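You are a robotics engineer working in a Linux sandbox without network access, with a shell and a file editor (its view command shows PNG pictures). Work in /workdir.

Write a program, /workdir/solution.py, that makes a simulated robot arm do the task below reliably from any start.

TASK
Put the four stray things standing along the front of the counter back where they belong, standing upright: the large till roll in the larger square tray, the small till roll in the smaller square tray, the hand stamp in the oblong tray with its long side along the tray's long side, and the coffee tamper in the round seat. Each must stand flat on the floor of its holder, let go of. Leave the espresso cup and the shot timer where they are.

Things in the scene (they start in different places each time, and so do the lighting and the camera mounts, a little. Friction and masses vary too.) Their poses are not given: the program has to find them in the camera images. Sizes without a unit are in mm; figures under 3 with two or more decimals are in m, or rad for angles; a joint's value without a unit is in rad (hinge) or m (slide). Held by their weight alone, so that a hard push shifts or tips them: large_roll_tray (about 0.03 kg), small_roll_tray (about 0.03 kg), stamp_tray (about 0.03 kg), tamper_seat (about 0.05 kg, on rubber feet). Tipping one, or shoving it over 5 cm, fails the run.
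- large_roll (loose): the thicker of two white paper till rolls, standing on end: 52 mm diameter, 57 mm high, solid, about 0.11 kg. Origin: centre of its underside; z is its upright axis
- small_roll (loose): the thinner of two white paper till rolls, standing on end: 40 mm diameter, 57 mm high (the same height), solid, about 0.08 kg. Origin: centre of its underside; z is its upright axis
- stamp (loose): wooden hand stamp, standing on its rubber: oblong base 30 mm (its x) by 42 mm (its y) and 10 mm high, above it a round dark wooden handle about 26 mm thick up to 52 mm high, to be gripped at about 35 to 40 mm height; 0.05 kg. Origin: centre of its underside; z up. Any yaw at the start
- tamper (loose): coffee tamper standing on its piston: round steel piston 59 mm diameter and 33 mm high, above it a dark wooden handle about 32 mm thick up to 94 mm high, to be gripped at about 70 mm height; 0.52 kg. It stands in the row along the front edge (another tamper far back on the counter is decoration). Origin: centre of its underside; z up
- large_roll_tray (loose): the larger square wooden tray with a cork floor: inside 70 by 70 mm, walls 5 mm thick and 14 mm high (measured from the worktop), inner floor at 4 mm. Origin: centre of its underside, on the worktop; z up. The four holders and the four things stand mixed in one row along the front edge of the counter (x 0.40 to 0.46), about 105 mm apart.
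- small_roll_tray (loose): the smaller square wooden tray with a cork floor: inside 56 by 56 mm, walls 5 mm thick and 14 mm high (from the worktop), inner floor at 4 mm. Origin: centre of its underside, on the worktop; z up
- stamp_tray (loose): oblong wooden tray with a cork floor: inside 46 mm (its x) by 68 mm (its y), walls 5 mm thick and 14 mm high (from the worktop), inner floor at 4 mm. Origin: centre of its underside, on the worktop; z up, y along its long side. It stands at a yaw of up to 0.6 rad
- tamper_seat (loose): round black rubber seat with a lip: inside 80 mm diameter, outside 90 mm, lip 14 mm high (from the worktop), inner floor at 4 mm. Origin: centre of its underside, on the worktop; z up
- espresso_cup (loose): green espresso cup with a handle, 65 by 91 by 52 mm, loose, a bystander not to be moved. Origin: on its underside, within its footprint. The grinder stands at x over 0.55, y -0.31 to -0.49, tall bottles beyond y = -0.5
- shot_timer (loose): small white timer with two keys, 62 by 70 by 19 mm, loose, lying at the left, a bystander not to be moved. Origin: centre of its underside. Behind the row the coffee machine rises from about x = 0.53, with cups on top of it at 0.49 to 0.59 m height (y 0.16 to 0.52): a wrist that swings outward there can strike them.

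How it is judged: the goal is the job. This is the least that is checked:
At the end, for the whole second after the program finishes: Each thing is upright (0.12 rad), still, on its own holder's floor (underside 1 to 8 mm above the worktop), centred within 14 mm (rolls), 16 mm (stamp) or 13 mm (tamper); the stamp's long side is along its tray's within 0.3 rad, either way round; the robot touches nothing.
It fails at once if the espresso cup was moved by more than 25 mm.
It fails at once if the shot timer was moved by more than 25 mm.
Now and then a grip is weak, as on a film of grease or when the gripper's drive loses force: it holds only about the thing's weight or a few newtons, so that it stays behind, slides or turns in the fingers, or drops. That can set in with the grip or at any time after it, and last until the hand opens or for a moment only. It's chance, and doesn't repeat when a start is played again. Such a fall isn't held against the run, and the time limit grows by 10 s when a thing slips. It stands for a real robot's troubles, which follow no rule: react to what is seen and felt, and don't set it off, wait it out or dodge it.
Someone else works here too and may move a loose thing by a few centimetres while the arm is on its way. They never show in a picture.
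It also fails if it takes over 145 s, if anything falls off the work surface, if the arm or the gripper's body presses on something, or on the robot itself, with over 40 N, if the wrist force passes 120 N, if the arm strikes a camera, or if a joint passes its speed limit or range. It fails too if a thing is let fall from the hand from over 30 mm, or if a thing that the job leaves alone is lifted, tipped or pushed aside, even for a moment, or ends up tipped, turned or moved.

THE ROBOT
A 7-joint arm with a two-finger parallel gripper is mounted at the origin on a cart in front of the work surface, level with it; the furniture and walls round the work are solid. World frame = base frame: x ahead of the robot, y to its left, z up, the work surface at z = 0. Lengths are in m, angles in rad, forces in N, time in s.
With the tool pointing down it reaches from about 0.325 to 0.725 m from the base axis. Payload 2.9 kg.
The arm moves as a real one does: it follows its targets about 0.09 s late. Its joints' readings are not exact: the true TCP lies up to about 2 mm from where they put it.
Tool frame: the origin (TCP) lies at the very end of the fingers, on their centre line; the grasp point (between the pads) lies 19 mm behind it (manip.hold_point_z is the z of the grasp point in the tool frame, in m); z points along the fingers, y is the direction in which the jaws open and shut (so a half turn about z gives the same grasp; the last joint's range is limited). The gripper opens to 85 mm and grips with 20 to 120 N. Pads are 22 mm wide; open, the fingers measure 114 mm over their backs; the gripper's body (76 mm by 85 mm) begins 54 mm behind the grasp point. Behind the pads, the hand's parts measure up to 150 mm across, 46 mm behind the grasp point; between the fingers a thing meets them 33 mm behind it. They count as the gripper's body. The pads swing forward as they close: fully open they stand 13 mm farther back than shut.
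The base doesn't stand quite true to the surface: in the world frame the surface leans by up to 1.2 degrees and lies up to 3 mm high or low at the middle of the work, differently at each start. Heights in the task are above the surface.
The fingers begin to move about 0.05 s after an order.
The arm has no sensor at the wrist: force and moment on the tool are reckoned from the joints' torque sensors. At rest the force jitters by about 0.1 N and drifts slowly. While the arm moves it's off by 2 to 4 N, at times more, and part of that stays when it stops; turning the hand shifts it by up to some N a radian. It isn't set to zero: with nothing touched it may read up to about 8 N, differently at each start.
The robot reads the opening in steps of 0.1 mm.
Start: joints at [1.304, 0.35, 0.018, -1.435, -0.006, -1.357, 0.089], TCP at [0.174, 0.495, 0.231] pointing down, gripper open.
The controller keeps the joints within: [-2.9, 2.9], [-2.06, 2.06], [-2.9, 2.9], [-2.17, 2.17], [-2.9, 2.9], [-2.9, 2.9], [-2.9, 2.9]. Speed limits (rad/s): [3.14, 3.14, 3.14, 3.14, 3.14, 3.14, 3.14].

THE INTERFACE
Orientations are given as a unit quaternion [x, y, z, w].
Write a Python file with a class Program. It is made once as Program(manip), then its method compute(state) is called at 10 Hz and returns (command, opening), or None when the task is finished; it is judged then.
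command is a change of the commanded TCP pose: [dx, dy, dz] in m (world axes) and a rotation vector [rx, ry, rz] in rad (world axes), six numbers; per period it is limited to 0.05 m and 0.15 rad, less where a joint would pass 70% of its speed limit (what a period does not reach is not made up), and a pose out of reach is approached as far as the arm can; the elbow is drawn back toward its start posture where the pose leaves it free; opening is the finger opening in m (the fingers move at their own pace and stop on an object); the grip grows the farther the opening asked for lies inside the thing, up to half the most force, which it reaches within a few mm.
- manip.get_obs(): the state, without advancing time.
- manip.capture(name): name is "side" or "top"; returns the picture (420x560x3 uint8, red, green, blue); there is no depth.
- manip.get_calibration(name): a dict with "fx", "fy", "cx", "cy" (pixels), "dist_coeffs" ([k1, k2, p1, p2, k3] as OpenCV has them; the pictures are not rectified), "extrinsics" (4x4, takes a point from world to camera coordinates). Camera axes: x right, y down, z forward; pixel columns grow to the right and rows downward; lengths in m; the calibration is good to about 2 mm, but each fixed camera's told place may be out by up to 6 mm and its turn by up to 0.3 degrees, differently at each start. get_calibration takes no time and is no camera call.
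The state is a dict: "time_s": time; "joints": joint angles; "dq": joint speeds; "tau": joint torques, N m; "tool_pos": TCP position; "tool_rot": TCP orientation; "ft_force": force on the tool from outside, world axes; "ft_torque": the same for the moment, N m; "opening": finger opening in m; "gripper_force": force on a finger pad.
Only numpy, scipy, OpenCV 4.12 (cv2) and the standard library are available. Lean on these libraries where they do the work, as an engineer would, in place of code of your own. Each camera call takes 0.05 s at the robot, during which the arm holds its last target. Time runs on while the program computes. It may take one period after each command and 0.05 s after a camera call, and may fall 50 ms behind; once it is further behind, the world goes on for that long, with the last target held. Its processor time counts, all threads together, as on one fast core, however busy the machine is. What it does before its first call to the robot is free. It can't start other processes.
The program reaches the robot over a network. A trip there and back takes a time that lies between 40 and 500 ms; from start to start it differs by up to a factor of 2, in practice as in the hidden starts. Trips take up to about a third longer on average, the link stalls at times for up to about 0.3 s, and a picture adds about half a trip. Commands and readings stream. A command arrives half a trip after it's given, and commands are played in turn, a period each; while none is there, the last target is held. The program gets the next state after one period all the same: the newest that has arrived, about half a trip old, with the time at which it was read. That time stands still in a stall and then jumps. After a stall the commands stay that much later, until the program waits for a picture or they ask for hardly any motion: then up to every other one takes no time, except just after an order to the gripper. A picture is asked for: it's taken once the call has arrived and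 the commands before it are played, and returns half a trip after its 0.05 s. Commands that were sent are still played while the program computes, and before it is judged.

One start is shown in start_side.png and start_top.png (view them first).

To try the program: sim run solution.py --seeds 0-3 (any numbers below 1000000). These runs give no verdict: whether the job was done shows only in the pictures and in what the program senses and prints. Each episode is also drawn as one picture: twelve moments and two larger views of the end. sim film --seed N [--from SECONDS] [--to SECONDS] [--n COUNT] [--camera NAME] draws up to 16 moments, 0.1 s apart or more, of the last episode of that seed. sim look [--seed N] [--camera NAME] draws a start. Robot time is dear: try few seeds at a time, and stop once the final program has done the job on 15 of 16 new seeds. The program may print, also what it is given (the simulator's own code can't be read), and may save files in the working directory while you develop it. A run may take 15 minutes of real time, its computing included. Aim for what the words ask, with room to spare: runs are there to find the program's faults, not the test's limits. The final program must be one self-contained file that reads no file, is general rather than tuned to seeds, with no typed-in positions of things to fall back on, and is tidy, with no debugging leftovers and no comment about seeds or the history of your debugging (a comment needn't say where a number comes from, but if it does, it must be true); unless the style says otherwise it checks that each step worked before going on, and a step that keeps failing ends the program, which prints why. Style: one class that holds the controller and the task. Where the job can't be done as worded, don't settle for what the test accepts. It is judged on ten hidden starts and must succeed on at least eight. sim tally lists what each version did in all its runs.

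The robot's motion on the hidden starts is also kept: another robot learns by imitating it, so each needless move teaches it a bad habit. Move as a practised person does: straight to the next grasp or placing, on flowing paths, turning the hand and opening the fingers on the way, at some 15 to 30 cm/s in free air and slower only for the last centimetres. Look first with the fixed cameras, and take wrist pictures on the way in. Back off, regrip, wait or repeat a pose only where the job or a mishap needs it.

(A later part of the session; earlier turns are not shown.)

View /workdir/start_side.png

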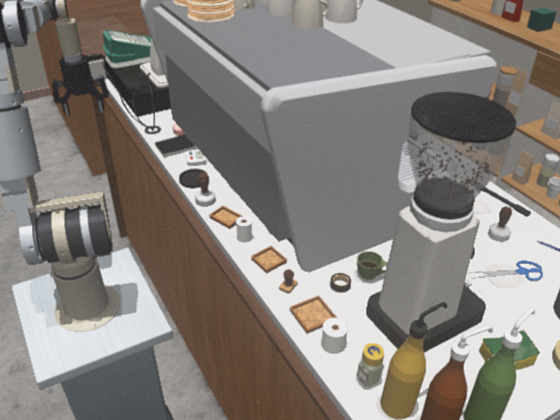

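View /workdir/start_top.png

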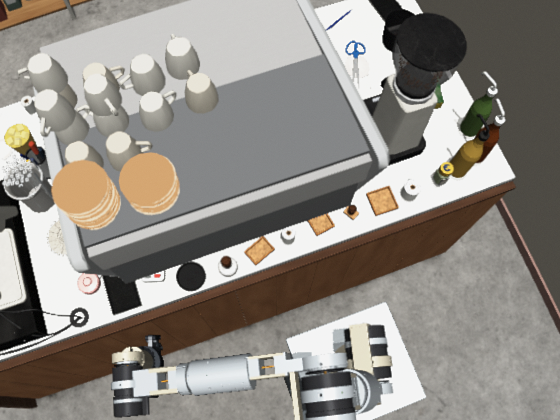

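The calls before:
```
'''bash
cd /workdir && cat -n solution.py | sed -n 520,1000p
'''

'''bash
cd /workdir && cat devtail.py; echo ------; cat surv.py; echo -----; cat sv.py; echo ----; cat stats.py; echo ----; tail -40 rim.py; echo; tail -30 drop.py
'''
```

```text
   520	                if rough.share > 0.4 and rough.match > -0.5:
   521	                    sighting = self.fit(camera, self.bodies[name], layers, rough.point, rough.angles)
   522	                    self.fuse(camera, self.bodies[name], sighting, MM)
   523	        self.mask_clutter(self.cameras["side"])
   524	
   525	    def believed_places(self, camera):
   526	        return {name: SimpleNamespace(point=self.apparent(camera, self.position(body)), angles=body.angles)
   527	                for name, body in self.bodies.items()}
   528	
   529	    def mask_clutter(self, camera):
   530	        """Leave out of later pictures whatever is dark or coloured and is none of the eight bodies."""
   531	        whole = np.zeros(2, int), np.array(PLAN_SHAPE)
   532	        cover = sum(self.crop(sprite[..., 2].copy(), whole, corner)
   533	                    for _, corner, sprite in self.draw_scene(camera, self.believed_places(camera)))
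   534	        clutter = (camera.image[..., 0] < 0.35) | (camera.image[..., 1] > 0.12)
   535	        clutter &= cv2.dilate(cover, np.ones((9, 9), np.uint8)) < 0.1
   536	        camera.open_worktop *= 1 - cv2.dilate(np.float32(clutter), np.ones((3, 3), np.uint8))
   537	
   538	    def examine(self, camera, body, layers, place, reach):
   539	        """The body's sighting at its place, or a clearly better one elsewhere; None if it is hidden."""
   540	        here = self.fit(camera, body, layers, place.point, place.angles, stiffness=1.0)
   541	        if here.share < 0.3 and not body.lost:
   542	            return None
   543	        if here.match > 0.7 and not body.lost:
   544	            return here
   545	        best = self.search(camera, body, layers, place.point, reach, candidates=3)
   546	        best.first_gain = here.first_gain
   547	        return best if best.share > 0.4 and best.match > 0.35 and best.score > here.score + 0.1 else here
   548	
   549	    def with_lean(self, camera, thing, layers, sighting):
   550	        """The thing's sighting as leaning, if it is at a holder and that fits clearly better than upright."""
   551	        upright = self.fit(camera, thing, layers, sighting.point, sighting.angles * (0, 0, 1), stiffness=1.0)
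   552	        if self.holder_distance(upright.point) > 0.042 + thing.bulk[0][0]:
   553	            return upright
   554	        leaning = self.fit(camera, thing, layers, upright.point, upright.angles, stiffness=0.1, lean=True)
   555	        clear = np.hypot(*leaning.angles[:2]) > LEANING and leaning.gain > upright.gain + 0.08 * abs(upright.gain)
   556	        return leaning if clear else upright
   557	
   558	    def level_under(self, body, sighting):
   559	        """Height above the worktop of what the body was seen standing on."""
   560	        if not body.home:
   561	            return 0.0
   562	        if sighting.angles[:2].any():
   563	            return (FLOOR + WALL_TOP) / 2
   564	        return FLOOR if self.holder_distance(sighting.point) < 0.03 else 0.0
   565	
   566	    def holder_distance(self, point):
   567	        return min(np.linalg.norm(point[:2] - self.position(self.bodies[name])[:2]) for name in HOLDERS)
   568	
   569	    def revise_standing(self, camera, body, layers, sighting):
   570	        expected = self.apparent(camera, self.position(body))
   571	        moved = np.linalg.norm(sighting.point - expected) > MOVED or body.lost
   572	        if body.home and (moved or body.shaken or body.angles[:2].any()):
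   573	            sighting, moved = self.with_lean(camera, body, layers, sighting), True
   574	        if body.lost:
   575	            body.lost = sighting.match < 0.3 or sighting.share < 0.4
   576	        else:
   577	            body.lost = sighting.match < -0.1
   578	        if body.lost or not (moved or body.touched):
   579	            return
   580	        if moved:
   581	            self.restart(body, self.position(body) + sighting.point - expected, self.level_under(body, sighting))
   582	        self.fuse(camera, body, sighting, 2 * MM)
   583	        body.angles, body.touched, body.shaken = sighting.angles, False, False
   584	
   585	    def revise_held(self, camera, sighting):
   586	        """A held thing that shows nearer to the camera than it should has slid down in the fingers."""
   587	        if sighting.match < (0.4 if self.weakest < FIRM_GRIP else 0.7):
   588	            return
   589	        ray = sighting.point - camera.centre
   590	        shift = sighting.point - self.apparent(camera, self.position(self.held))
   591	        slide = shift[:2] @ ray[:2] / (ray[:2] @ ray[:2]) * ray[2]
   592	        if slide > 8 * MM:
   593	            print(f"The {self.held.name} has slid {slide / MM:.0f} mm in the fingers.")
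   594	            self.transform(self.held, np.eye(3), (0, 0, -slide), (2 * MM, 2 * MM, slide / 2))
   595	        elif np.linalg.norm(shift) < 0.012:
   596	            self.fuse(camera, self.held, sighting, 4 * MM)
   597	
   598	    def look(self, light_tones=SHADED_TONES, reach_for_lost=0.08):
   599	        """Check all bodies with the side camera, which sees past the arm."""
   600	        camera = self.cameras["side"]
   601	        camera.light_tones = light_tones
   602	        self.photograph(camera)
   603	        self.state = self.manip.get_obs()
   604	        pose = self.measured_pose()
   605	        if np.linalg.norm(pose[:3] - self.pose[:3]) > 0.008:    # the reading is older than the picture
   606	            pose = self.pose
   607	        self.mask_hand(camera, pose)
   608	        if self.held:
   609	            self.carry_along(pose)
   610	        places = self.believed_places(camera)
   611	        sightings, pending = {}, list(places)
   612	        # One moved body spoils its neighbours' sightings: adopt the best change, then examine them again.
   613	        for _ in range(5):
   614	            layers = self.draw_scene(camera, places)
   615	            for name in pending:
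   616	                reach = reach_for_lost if self.bodies[name].lost else 0.06
   617	                sightings[name] = self.examine(camera, self.bodies[name], layers, places[name], reach)
   618	            changed = [name for name, s in sightings.items()
   619	                       if s and s.match > 0.2 and np.linalg.norm(s.point - places[name].point) > MOVED]
   620	            if not changed:
   621	                break
   622	            best = max(changed, key=lambda name: sightings[name].gain - sightings[name].first_gain)
   623	            ends = np.array([places[best].point[1], sightings[best].point[1]])
   624	            places[best] = sightings[best]
   625	            pending = [name for name in places if np.abs(places[name].point[1] - ends).min() < 0.17]
   626	        for name, sighting in sightings.items():
   627	            if sighting and self.bodies[name] is self.held:
   628	                self.revise_held(camera, sighting)
   629	            elif sighting:
   630	                self.revise_standing(camera, self.bodies[name], layers, sighting)
   631	
   632	    # ---- Planning ----
   633	
   634	    def cylinders(self, but=None):
   635	        """Rows of (x, y, radius, top) round the standing bodies."""
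   636	        return np.array([(*(self.position(body)[:2] + body.angles[:2] * top), radius, self.position(body)[2] + top)
   637	                         for body in self.bodies.values() if body is not but and body is not self.held
   638	                         for radius, top in body.bulk])
   639	
   640	    def gaps(self, pose, half_sizes, cylinders):
   641	        """Level distances from a rectangle at the pose to the cylinders."""
   642	        local = (cylinders[:, :2] - pose[:2]) @ turn(pose[3])[:2, :2]
   643	        return np.linalg.norm(np.maximum(np.abs(local) - half_sizes, 0), axis=1) - cylinders[:, 2]
   644	
   645	    def crowding(self, pose, opening, cylinders):
   646	        """How far the hand at a grasp or placing comes within its margins."""
   647	        worst = 0.0
   648	        for *half_sizes, bottom in hand_tiers(opening):
   649	            extent = np.abs(turn(pose[3])[:2, :2]) @ half_sizes
   650	            room = np.maximum(self.gaps(pose, half_sizes, cylinders), 3 * (pose[2] + bottom - cylinders[:, 3]))
   651	            worst = max(worst, 0.012 - room.min(), pose[0] + extent[0] + 0.015 - MACHINE_FRONT,
   652	                        ROW_END - pose[1] + extent[1])
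   653	        return worst
   654	
   655	    def grasp_opening(self, thing):
   656	        return min(thing.width + 0.038, MAX_OPENING)
   657	
   658	    def release_opening(self, thing):
   659	        return thing.width + 0.024
   660	
   661	    def needed_turn(self, thing):
   662	        """The least turn that lays the thing's long side along its holder's."""
   663	        if len(thing.yaws) == 1:
   664	            return 0.0
   665	        return (thing.home.angles[2] - thing.angles[2] + np.pi / 2) % np.pi - np.pi / 2
   666	
   667	    def grasp_pose(self, thing):
   668	        """The grasp with room at both ends of the job; shutting along a lean sets the thing straight."""
   669	        lean = thing.angles[:2]
   670	        grasp = self.position(thing) + np.r_[lean * (thing.grip - self.manip.hold_point_z), thing.grip]
   671	        placing = self.position(thing.home) + (0, 0, FLOOR + thing.grip)
   672	        angle, cylinders = self.needed_turn(thing), self.cylinders(thing)
   673	
   674	        def cost(yaw):
   675	            return (200 * self.crowding(np.r_[grasp, yaw], self.grasp_opening(thing), cylinders)
   676	                    + 100 * self.crowding(np.r_[placing, yaw + angle], self.release_opening(thing), cylinders)
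   677	                    + 200 * (lean @ turn(yaw)[:2, 0]) ** 2
   678	                    + 0.5 * (yaw + angle / 2 - VIEW_YAW) ** 2 + 0.3 * abs(yaw - self.pose[3]))
   679	
   680	        return np.r_[grasp, min([self.pose[3], *(np.arange(-14, 19) * 0.1 - angle / 2)], key=cost)]
   681	
   682	    def placing_pose(self):
   683	        """The hand pose that stands the held thing in the middle of its holder."""
   684	        thing, cylinders = self.held, self.cylinders()
   685	        offset = self.position(thing) - self.held_at[:3]
   686	        seat = self.position(thing.home) + (0, 0, FLOOR)
   687	
   688	        def pose(angle):
   689	            return np.r_[seat - turn(angle) @ offset, self.held_at[3] + angle]
   690	
   691	        def cost(angle):
   692	            return (200 * self.crowding(pose(angle), self.release_opening(thing), cylinders) + abs(angle)
   693	                    + 100 * (abs(pose(angle)[3]) > 2.2))
   694	
   695	        if len(thing.yaws) == 1:
   696	            return pose(min(np.arange(-15, 16) * 0.1, key=cost))
   697	        return pose(min(self.needed_turn(thing) + np.array([-np.pi, 0, np.pi]), key=cost))
   698	
   699	    def safe_height(self, pose, opening, cylinders):
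   700	        """The lowest height at which the hand and its load pass over everything at this place."""
   701	        tops, heights = cylinders[:, 3], [0.0]
   702	        for *half_sizes, bottom in hand_tiers(opening):
   703	            heights.extend(tops[self.gaps(pose, half_sizes, cylinders) < 0.015] + 0.018 - bottom)
   704	        if self.held:
   705	            hanging = self.held_at[2] - self.position(self.held)[2]
   706	            heights.extend(tops[self.gaps(pose, 0.0, cylinders) < self.held.bulk[0][0] + 0.015] + 0.024 + hanging)
   707	        return max(heights)
   708	
   709	    def above(self, pose, rise, opening):
   710	        """The pose raised by at least the rise, and clear of everything."""
   711	        return np.r_[pose[:2], max(pose[2] + rise, self.safe_height(pose, opening, self.cylinders())), pose[3]]
   712	
   713	    def route(self, goal, opening, lift=0.0):
   714	        """Waypoints that go straight up by the lift, arch over what is between and end at the goal."""
   715	        poses = np.linspace(self.pose, goal, 41)
   716	        poses[1:-1, :2] *= np.maximum(INNER_REACH / np.linalg.norm(poses[1:-1, :2], axis=1, keepdims=True), 1)
   717	        cylinders = self.cylinders()
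   718	        heights = np.array([self.safe_height(pose, opening, cylinders) for pose in poses])
   719	        heights[0] = max(heights[0], self.pose[2] + lift)
   720	        heights[-1] = max(heights[-1], goal[2])
   721	        start = 0
   722	        while start < len(poses) - 1:
   723	            slopes = (heights[start + 1:] - heights[start]) / np.arange(1, len(poses) - start)
   724	            end = start + 1 + slopes.argmax()
   725	            poses[start:end + 1, 2] = np.linspace(heights[start], heights[end], end + 1 - start)
   726	            start = end
   727	        return [*poses, goal]
   728	
   729	    def descent(self, target, opening):
   730	        """Waypoints that come over the target, if the hand isn't there yet, and go straight down."""
   731	        over = np.r_[target[:2], self.pose[2], target[3]]
   732	        if np.linalg.norm(over[:2] - self.pose[:2]) < MOVED:
   733	            return [over, target]
   734	        return [*self.route(self.above(over, 0.0, opening), opening), target]
   735	
   736	    def next_thing(self, things):
   737	        """The first thing of the order with the least travel and the least lifting over others."""
   738	        def cost(order):
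   739	            places = {thing.name: self.position(thing) for thing in self.things}
   740	            hand, total = self.pose[:3], 0.0
   741	            for thing in order:
   742	                start, end = places.pop(thing.name), self.position(thing.home)
   743	                passed = [self.bodies[name].height for name, place in places.items()
   744	                          if (place[1] - start[1]) * (place[1] - end[1]) < 0]
   745	                blocked = any(np.linalg.norm(place - end) < 0.06 for place in places.values())
   746	                total += np.linalg.norm(start - hand) + 5 * max(passed, default=0.0) + 10 * blocked
   747	                hand = places[thing.name] = end
   748	            return total
   749	
   750	        return min(permutations(things), key=cost)[0]
   751	
   752	    # ---- Control ----
   753	
   754	    def measured_pose(self):
   755	        axis = Rotation.from_quat(self.state["tool_rot"]).apply([1, 0, 0])
   756	        return np.r_[self.state["tool_pos"], np.arctan2(axis[1], axis[0])]
   757	
   758	    def command(self, pose):
   759	        step, self.pose = pose - self.pose, np.array(pose)
   760	        return np.r_[step[:3], 0, 0, step[3]], self.opening
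   761	
   762	    def timed(self, waypoints, speed, zones=(), end_speed=0.0):
   763	        """One pose a period along the waypoints, with rounded corners and bounded acceleration.
   764	
   765	        Zones are (length, speed) pairs that slow the end of the way.
   766	        """
   767	        scale = np.array([1, 1, 1, TURN_RADIUS])
   768	        points = np.array([self.pose, *waypoints]) * scale
   769	        marks = np.r_[0, np.cumsum(np.linalg.norm(np.diff(points, axis=0), axis=1) + 1e-9)]
   770	        even = np.linspace(0, marks[-1], int(marks[-1] / (2 * MM)) + 4)
   771	        path = np.stack([np.interp(even, marks, column) for column in points.T], axis=1)
   772	        path = np.pad(path, ((30, 30), (0, 0)), "reflect", reflect_type="odd")
   773	        path = gaussian_filter1d(path, 7, axis=0)[30:-30]
   774	        lengths = np.linalg.norm(np.diff(path, axis=0), axis=1) + 1e-9
   775	        marks = np.r_[0, np.cumsum(lengths)]
   776	        bend = np.linalg.norm(np.gradient(np.gradient(path, marks, axis=0), marks, axis=0), axis=1)
   777	        limit = np.minimum(speed, np.sqrt(ACCELERATION / (bend + 1e-6)))
   778	        for length, zone_speed in zones:
   779	            limit = np.where(marks[-1] - marks < length, np.minimum(limit, zone_speed), limit)
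   780	        limit[0], limit[-1] = 0.0, end_speed
   781	        speeds = np.sqrt((limit ** 2 + 2 * ACCELERATION * np.abs(marks - marks[:, None])).min(axis=1))
   782	        times = np.r_[0, np.cumsum(2 * lengths / (speeds[1:] + speeds[:-1]))]
   783	        ticks = np.linspace(0, times[-1], int(np.ceil(times[-1] / PERIOD)) + 1)[1:]
   784	        return np.stack([np.interp(ticks, times, column) for column in path.T], axis=1) / scale
   785	
   786	    def creep(self, target, doubt):
   787	        """Poses that feel for the floor, halting just under the target until the force can be read."""
   788	        step = CREEP * PERIOD
   789	        depths = [*np.arange(-doubt / 2, 2 * MM, step), *[2 * MM] * 4, *np.arange(3 * MM, 4 * MM + doubt, step)]
   790	        return [target - (0, 0, depth, 0) for depth in [*depths, *depths[-1:] * 3]]
   791	
   792	    def grip_lost(self):
   793	        return self.held is not None and self.state["opening"] < self.opening + 0.005
   794	
   795	    def follow(self, poses, force_limit=np.inf):
   796	        """Play the poses; False if the grip is lost or something pushes the hand up."""
   797	        unloaded = self.state["ft_force"][2]
   798	        for pose in poses:
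   799	            if self.state["ft_force"][2] - unloaded > force_limit:
   800	                yield self.command(np.r_[self.pose[:2], self.state["tool_pos"][2] + 0.5 * MM, self.pose[3]])
   801	                return False
   802	            if self.grip_lost():
   803	                step = pose - self.pose
   804	                for share in (0.7, 0.3):
   805	                    yield self.command(self.pose + share * step)
   806	                return False
   807	            yield self.command(pose)
   808	        return True
   809	
   810	    def set_fingers(self, opening):
   811	        """Order an opening and wait until the fingers have got there or have stopped on something."""
   812	        self.opening = opening
   813	        start = before = self.state
   814	        while self.state["time_s"] < start["time_s"] + 2.5:
   815	            yield self.command(self.pose)
   816	            now = self.state
   817	            if abs(now["opening"] - opening) < 0.005:
   818	                return
   819	            if now["time_s"] > before["time_s"] + PERIOD / 2:
   820	                if abs(now["opening"] - before["opening"]) < 0.6 * MM < abs(now["opening"] - start["opening"]) / 8:
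   821	                    return
   822	                before = now
   823	
   824	    # ---- The task ----
   825	
   826	    def fetch(self, thing):
   827	        """Go to the thing and grasp it. Afterwards it is held, unless something went wrong."""
   828	        opening = self.grasp_opening(thing)
   829	        rise = thing.height - thing.grip + (0.045 if thing.shaken else 0.03)
   830	        way = self.timed(self.route(self.above(self.grasp_pose(thing), rise, opening),
   831	                                    max(opening, self.opening)), FAST)
   832	        yield from self.follow(way[:3])
   833	        self.opening = opening
   834	        yield from self.follow(way[3:])
   835	        self.look()
   836	        if thing.lost or thing.shaken:
   837	            yield from self.stand_back(thing)
   838	            return
   839	        if self.is_home(thing):
   840	            return
   841	        way = self.timed(self.descent(self.grasp_pose(thing), opening), CARRY, [(0.035, NEAR)])
   842	        if (yield from self.follow(way, BUMP_FORCE)):
   843	            yield from self.grip(thing)
   844	        else:
   845	            print(f"The fingers ran into something at the {thing.name}.")
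   846	        if not self.held:
   847	            self.disturb(self.pose)
   848	            thing.lost = True
   849	
   850	    def grip(self, thing):
   851	        """Shut the fingers and check that they hold the thing."""
   852	        yield from self.set_fingers(max(thing.width - 0.022, 0.0))
   853	        width, pose = self.state["opening"], self.measured_pose()
   854	        if np.linalg.norm(pose[:3] - self.pose[:3]) > 0.006:
   855	            self.pose = pose
   856	        if thing.name in ROLLS:
   857	            felt = min((self.bodies[name] for name in ROLLS), key=lambda roll: abs(roll.width - width))
   858	            if felt is not thing and abs(felt.width - width) < 0.003 and not felt.tries:
   859	                print(f"This is the {felt.name}.")
   860	                thing.index, felt.index, thing = felt.index, thing.index, felt
   861	        if abs(width - thing.width) > 0.006:
   862	            print(f"The grasp of the {thing.name} is {width / MM:.0f} mm wide.")
   863	            yield from self.set_fingers(self.grasp_opening(thing))
   864	            return
   865	        self.held, self.held_at = thing, pose
   866	        jaw = turn(pose[3])[:, 1]
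   867	        along = np.outer(jaw, jaw)
   868	        self.transform(thing, np.eye(3) - along, along @ pose[:3], 4 * MM if thing.angles[:2].any() else MM)
   869	        thing.angles = thing.angles * (0, 0, 1)
   870	
   871	    def lift_off(self, way):
   872	        """Start on the way and return the rest; a grip that feels weak is set down and taken again."""
   873	        start, shut, done, regrips = self.pose, self.opening, 0, 0
   874	        while self.pose[2] < start[2] + 0.02:
   875	            if self.state["gripper_force"] < FIRM_GRIP and regrips < 2:
   876	                print(f"The grip on the {self.held.name} feels weak.")
   877	                yield from self.follow(self.timed([start], NEAR))
   878	                yield from self.set_fingers(self.release_opening(self.held))
   879	                yield from self.set_fingers(shut)
   880	                done, regrips = 0, regrips + 1
   881	            yield self.command(way[done])
   882	            done += 1
   883	        self.weakest = np.inf
   884	        return way[done:]
   885	
   886	    def deliver(self):
   887	        """Carry the held thing to its holder and stand it there; False if it slips away."""
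   888	        thing, width = self.held, self.state["opening"]
   889	        # The hand rises straight past the thing's top, so that one that stays behind isn't pushed over.
   890	        route = self.route(self.above(self.placing_pose(), 0.04, width), width, thing.height - thing.grip + 0.018)
   891	        way = yield from self.lift_off(self.timed(route, CARRY))
   892	        for last_try in (False, True):
   893	            if not (yield from self.follow(way)):
   894	                return False
   895	            self.look()
   896	            if self.weakest < FIRM_GRIP or abs(self.state["opening"] - width) > 1.5 * MM:
   897	                self.transform(thing, np.eye(3), 0.0, (2 * MM, 2 * MM, 5 * MM))
   898	            target, doubt = self.placing_pose(), self.height_doubt(thing)
   899	            way = self.timed(self.descent(target + (0, 0, doubt / 2 + MM, 0), width), CARRY,
   900	                             [(0.04, NEAR), (0.008 + doubt, SLOW)], CREEP)
   901	            # A weak grip slides before it can pass on much force.
   902	            limit = CONTACT_FORCE if self.state["gripper_force"] > 2 * FIRM_GRIP else CONTACT_FORCE * 0.6
   903	            free = yield from self.follow([*way, *self.creep(target, doubt)], limit)
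   904	            if self.grip_lost():
   905	                return False
   906	            self.carry_along(self.pose)
   907	            early = self.pose[2] - target[2] > 2.5 * MM + doubt
   908	            if last_try or not early:
   909	                break
   910	            print(f"The {thing.name} touched too early.")
   911	            self.disturb(self.pose)
   912	            self.transform(thing, np.eye(3), 0.0, (4 * MM, 4 * MM, 0.0))
   913	            way = self.timed([self.above(self.pose, 0.04, width)], CARRY)
   914	        thing.touched, thing.shaken = True, free or early or doubt > 7 * MM
   915	        if thing.shaken:
   916	            self.transform(thing, np.eye(3), 0.0, (4 * MM, 4 * MM, 0.02))
   917	        self.rest(thing, FLOOR, 1.5 * MM)
   918	        self.held = None
   919	        yield from self.set_fingers(self.release_opening(thing))
   920	        if self.state["opening"] < thing.width + 0.008:
   921	            raise RuntimeError(f"the fingers don't let go of the {thing.name}")
   922	        return True
   923	
   924	    def note_slip(self):
   925	        """The held thing is gone: expect it below where it was last felt."""
   926	        thing, self.held = self.held, None
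   927	        print(f"The {thing.name} slipped from the fingers.")
   928	        self.restart(thing, self.felt_at, 0.0)
   929	        self.disturb(self.felt_at)
   930	        thing.lost = True
   931	        self.opening = self.grasp_opening(thing)
   932	
   933	    def withdraw(self):
   934	        """Go straight up until the side camera sees what is under the hand."""
   935	        goal = self.above(self.pose, 0.0, self.opening)
   936	        goal[2] = max(goal[2] + 0.012, 0.105)
   937	        yield from self.follow(self.timed([goal], FAST))
   938	
   939	    def stand_back(self, thing):
   940	        """Take the hand and its shadow off the row and look for a lost thing once more."""
   941	        thing.lost = True
   942	        goal = np.r_[0.33, self.pose[1], max(self.pose[2], 0.13), self.pose[3]]
   943	        yield from self.follow(self.timed(self.route(goal, self.opening), FAST))
   944	        self.look(CLEAR_TONES, reach_for_lost=1.0)
   945	        if thing.lost:
   946	            raise RuntimeError(f"the {thing.name} is not to be seen standing in the row")
   947	
   948	    def is_home(self, thing):
   949	        offset = np.linalg.norm((self.position(thing) - self.position(thing.home))[:2])
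   950	        return (not thing.lost and not thing.angles[:2].any() and offset < thing.play + 2 * MM
   951	                and abs(self.needed_turn(thing)) < 0.25)
   952	
   953	    def run(self):
   954	        self.pose = np.r_[START_TCP, self.measured_pose()[3]]
   955	        self.survey()
   956	        while stray := [thing for thing in self.things if not self.is_home(thing)]:
   957	            thing = self.next_thing([thing for thing in stray if thing.lost and thing.shaken] or stray)
   958	            thing.tries += 1
   959	            if thing.tries > ATTEMPTS:
   960	                raise RuntimeError(f"the {thing.name} is not in its holder after {ATTEMPTS} attempts")
   961	            yield from self.fetch(thing)
   962	            if not self.held:
   963	                continue
   964	            if not (yield from self.deliver()):
   965	                self.note_slip()
   966	            elif all(map(self.is_home, self.things)):
   967	                yield from self.withdraw()
   968	                self.look()
   969	        print("All four things stand in their holders.")
```

```text


import pickle, time, os
_P = Program
DROP = None
class Spy:
    def __init__(s, m, rec): s.m, s.rec, s.hold_point_z = m, rec, m.hold_point_z
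    def get_calibration(s, n):
        c = s.m.get_calibration(n); s.rec['cal'][n] = c; return c
    def capture(s, n):
        i = s.m.capture(n); s.rec['calls'].append(('capture', i)); return i
    def get_obs(s):
        o = s.m.get_obs(); s.rec['calls'].append(('obs', o)); return o
class Program(_P):
    def __init__(s, m):
        np.set_printoptions(precision=1, suppress=True, linewidth=200)
        s.rec = dict(cal={}, calls=[], log=[], notes=[], snaps=[]); s.touches = []; s.n = 0; s.count = {}
        super().__init__(Spy(m, s.rec))
    def look(s, *a, **k):
        s.rec['snaps'].append((len(s.rec['calls']), pickle.dumps((s.mean, s.cov, s.bodies, s.held, s.held_at, s.pose, s.state))))
        was = {n: s.position(b) for n, b in s.bodies.items()}
        super().look(*a, **k)
        s.dump()
        for n, b in s.bodies.items():
            d = (s.position(b) - was[n]) * 1000
            if b is not s.held and (np.linalg.norm(d) > 6 or b.lost or b.angles[:2].any()):
                print(' dev t=%.1f' % s.state['time_s'], n, d, 'lost' if b.lost else '', b.angles.round(2).tolist())
    def dump(s):
        s.key = '%04d' % (abs(s.rec['cal']['side']['extrinsics'][0][3]) * 1e7 % 1e4)
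        pickle.dump(s.rec, open('/workdir/data/s%s.pkl' % s.key, 'wb'))
    def height_doubt(s, t):
        d = super().height_doubt(t); s.touches.append('~%.0f' % (d*1000)); return d
    def rest(s, body, level, spread=0.5 * MM):
        if spread == 1.5 * MM: s.touches.append(round(1000 * float(s.position(body)[2] - s.position(body.home)[2] - FLOOR), 1))
        super().rest(body, level, spread)
    def compute(s, st):
        s.rec['calls'].append(('state', st))
        try: r = super().compute(st)
        except Exception:
            import traceback; print(traceback.format_exc()); r = None
        s.rec['log'].append((st, s.pose.copy(), s.opening, s.held.name if s.held else None))
        if r is not None and DROP: r = DROP(s, r)
        if r is None:
            key = '%04d' % (abs(s.rec['cal']['side']['extrinsics'][0][3]) * 1e7 % 1e4)
            print(' dev rec', key, 'touch', s.touches, {t.name: ((s.position(t)-s.position(t.home))[:2]*1000).round(1).tolist() for t in s.things}, 'yaw %.2f' % s.needed_turn(s.bodies['stamp']))
            pickle.dump(s.rec, open('/workdir/data/s%s.pkl' % key, 'wb'))
        return r
------
from off import *
lsa=S.linear_sum_assignment
def spy(t,maximize):
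    t=np.array(t);i,j=lsa(t,maximize=True);best=t[i,j].sum();m=[]
    for a,b in zip(i,j):
        u=t.copy();u[a,b]=-1e6;x,y=lsa(u,maximize=True);m.append(best-u[x,y].sum())
    out.append('%.0f'%min(m) if len(out)!=1 else str(t[0]));return i,j
S.linear_sum_assignment=spy
S.ROLL_TONES=float(sys.argv[2]);rows=[];seen=set()
for f in sorted(glob.glob('data/'+sys.argv[1])):
    out=[];p=S.Program(load(f));key=p.cameras['side'].centre.tobytes()
    if key in seen: continue
    seen.add(key);raw=p.manip.pics[0]
    F=[];fu=p.fuse;p.fuse=lambda c,b,s,x:(F.append((c,b,s)),fu(c,b,s,x));G=[];ll=p.learn_looks;p.learn_looks=lambda *a:(G.append(ll(*a)),G[-1])[1]
    rp=p.rough_places;PL=[];p.rough_places=lambda:(PL.append(rp()),PL[0])[1]
    t=time.process_time()
    try:p.survey()
    except RuntimeError as e: print(f,e,out);continue
    t=time.process_time()-t;res=[]
    for c,b,s in F:
        P=p.position(b);ray=P+(0,0,b.height/2)-c.centre;res.append(np.linalg.norm(np.c_[np.eye(2),-ray[:2]/ray[2]]@(s.point-p.apparent(c,P)))*1000)
    sc=min(max(PL[0][c][n].score for c in PL[0]) for n in p.bodies)
    print(f[5:-4],'%.2f'%t,*out,'size %.1f'%abs(sum(G[:4])-sum(G[4:8])),'n',len(F),'res %.1f %s'%(max(res),F[np.argmax(res)][1].name),'minscore %.2f'%sc,p.mean[12:15]*1000)
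    c=p.cameras['side'];im=cv2.remap(raw,*c.maps,cv2.INTER_CUBIC)[::-1,::-1,::-1].copy()
    for n,b in p.bodies.items():
        r,k=p.to_plan(c,p.position(b)[None])[0];cv2.putText(im,{'large_roll':'L','small_roll':'S','stamp':'st','tamper':'T','large_roll_tray':'L','small_roll_tray':'S','stamp_tray':'st','tamper_seat':'T'}[n],(int(579-k)-4,122),0,.4,(255,255,0) if b.home else (0,255,255),1);cv2.circle(im,(int(579-k),int(149-r)),1,(0,0,255),-1)
    cv2.putText(im,f[5:-4],(30,55),0,.4,(0,255,0),1);rows.append(im[40:126,30:540])
while len(rows)%3: rows.append(rows[0]*0)
cv2.imwrite('a.png',cv2.resize(np.vstack([np.hstack(rows[i:i+3]) for i in range(0,len(rows),3)]),None,fx=1.3,fy=1.3))
-----
from off import *
rows=[]
for k in sys.argv[1:]:
    p=S.Program(load(glob.glob('data/*%s.pkl'%k)[0]));raw=p.manip.pics[:2];p.survey();r=[];print(k,[(n,(p.position(b)*1000).round().tolist()) for n,b in p.bodies.items()])
    for c,pic in zip(p.cameras.values(),raw):
        w=(np.array([0,0]),np.array(S.PLAN_SHAPE))
        im,be,wt=p.surroundings(c,None,p.draw_scene(c,{n:S.SimpleNamespace(point=p.apparent(c,p.position(b)),angles=b.angles) for n,b in p.bodies.items()}),w)
        d=show((im-be)*wt[...,None]+(.6,0),c);d[(wt==0)[::-1,::-1]]=(90,120,90)
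        r.append(np.vstack([cv2.remap(pic,*c.maps,cv2.INTER_CUBIC)[::-1,::-1,::-1][15:125],d[15:125]]))
    rows.append(np.hstack(r))
cv2.imwrite('a.png',cv2.resize(np.vstack(rows),None,fx=1.7,fy=1.7,interpolation=cv2.INTER_CUBIC))
----
from replay import *
import glob,collections
ex=S.Program.examine;wl=S.Program.with_lean;R=collections.defaultdict(list);L=collections.defaultdict(list)
def examine(s,c,b,l,pl,r):
    x=ex(s,c,b,l,pl,r)
    if x is not None:
        d=np.linalg.norm(x.point-pl.point)*1000
        R[b.name+('*' if b is s.held else '')].append((x.match,d))
        if x.match<.45 or d>6: print('  ',fn[6:10],'%.1f'%s.state['time_s'],b.name,'HELD' if b is s.held else '',(x.point-pl.point)[:2]*1000,'m %.2f sh %.2f'%(x.match,x.share))
    return x
def with_lean(s,c,b,l,x):
    u=s.fit(c,b,l,x.point,x.angles*(0,0,1),stiffness=1.);n=s.fit(c,b,l,u.point,u.angles,stiffness=.1,lean=True)
    L[b.name].append('%.2f/%.2f'%(np.hypot(*n.angles[:2]),n.match-u.match));return wl(s,c,b,l,x)
S.Program.examine=examine;S.Program.with_lean=with_lean
for fn in sorted(glob.glob('data/s*.pkl')):
    if fn[6:10] in sys.argv: continue
    for i,p in enumerate(looks(fn)):
        if fn[6:10]=='4413' and i>1: break
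        for b in p.bodies.values(): b.lost=False
        p.look()
for k,v in R.items(): v=np.array(v);print(k,len(v),np.percentile(v[:,0],[0,5,50,100])*100,np.percentile(v[:,1],[50,95]))
for k,v in L.items(): print(k,*v)
----
        np.set_printoptions(precision=1, suppress=True, linewidth=200)
        s.rec = dict(cal={}, calls=[], log=[], notes=[], snaps=[]); s.touches = []; s.n = 0; s.count = {}
        super().__init__(Spy(m, s.rec))
    def look(s, *a, **k):
        s.rec['snaps'].append((len(s.rec['calls']), pickle.dumps((s.mean, s.cov, s.bodies, s.held, s.held_at, s.pose, s.state))))
        was = {n: s.position(b) for n, b in s.bodies.items()}
        super().look(*a, **k)
        s.dump()
        for n, b in s.bodies.items():
            d = (s.position(b) - was[n]) * 1000
            if b is not s.held and (np.linalg.norm(d) > 6 or b.lost or b.angles[:2].any()):
                print(' dev t=%.1f' % s.state['time_s'], n, d, 'lost' if b.lost else '', b.angles.round(2).tolist())
    def dump(s):
        s.key = '%04d' % (abs(s.rec['cal']['side']['extrinsics'][0][3]) * 1e7 % 1e4)
        pickle.dump(s.rec, open('/workdir/data/s%s.pkl' % s.key, 'wb'))
    def height_doubt(s, t):
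        d = super().height_doubt(t); s.touches.append('~%.0f' % (d*1000)); return d
    def rest(s, body, level, spread=0.5 * MM):
        if spread == 1.5 * MM: s.touches.append(round(1000 * float(s.position(body)[2] - s.position(body.home)[2] - FLOOR), 1))
        super().rest(body, level, spread)
    def compute(s, st):
        s.rec['calls'].append(('state', st))
        try: r = super().compute(st)
        except Exception:
            import traceback; print(traceback.format_exc()); r = None
        s.rec['log'].append((st, s.pose.copy(), s.opening, s.held.name if s.held else None))
        if r is not None and DROP: r = DROP(s, r)
        if r is None:
            key = '%04d' % (abs(s.rec['cal']['side']['extrinsics'][0][3]) * 1e7 % 1e4)
            print(' dev rec', key, 'touch', s.touches, {t.name: ((s.position(t)-s.position(t.home))[:2]*1000).round(1).tolist() for t in s.things}, 'yaw %.2f' % s.needed_turn(s.bodies['stamp']))
            pickle.dump(s.rec, open('/workdir/data/s%s.pkl' % key, 'wb'))
        return r
_D = Program
class Program(_D):
    def placing_pose(s):
        p = super().placing_pose(); t = s.held
        if t.tries == 1:
            key = int(abs(s.rec['cal']['side']['extrinsics'][0][3]) * 1e7); a = (key % 7) + 2.1 * list(BODIES).index(t.name)
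            p = p + np.r_[np.cos(a), np.sin(a), 0, 0] * (0.017 + 0.01 * ((key + list(BODIES).index(t.name)) % 3))
        return p


def DROP(s, r):
    # development only: let go in mid-carry, once per thing, to exercise the recovery
    if s.held is None: s.n = 0; s.dropping = False; return r
    s.n += 1
    key = int(abs(s.rec['cal']['side']['extrinsics'][0][3]) * 1e7)
    when = 7 + (key // 7 ** s.things.index(s.held) if False else (key + 3 * len(s.count))) % 9
    if s.n == when and s.held.name not in s.count and len(s.count) < 2:
        s.count[s.held.name] = 1; s.until = s.n + 1; s.dropping = True
        print(' dev drop', s.held.name, s.state['time_s'], s.pose * 1000)
    if getattr(s, 'dropping', False) and s.n <= s.until: return r[0], s.held.width + 0.003
    return r
```

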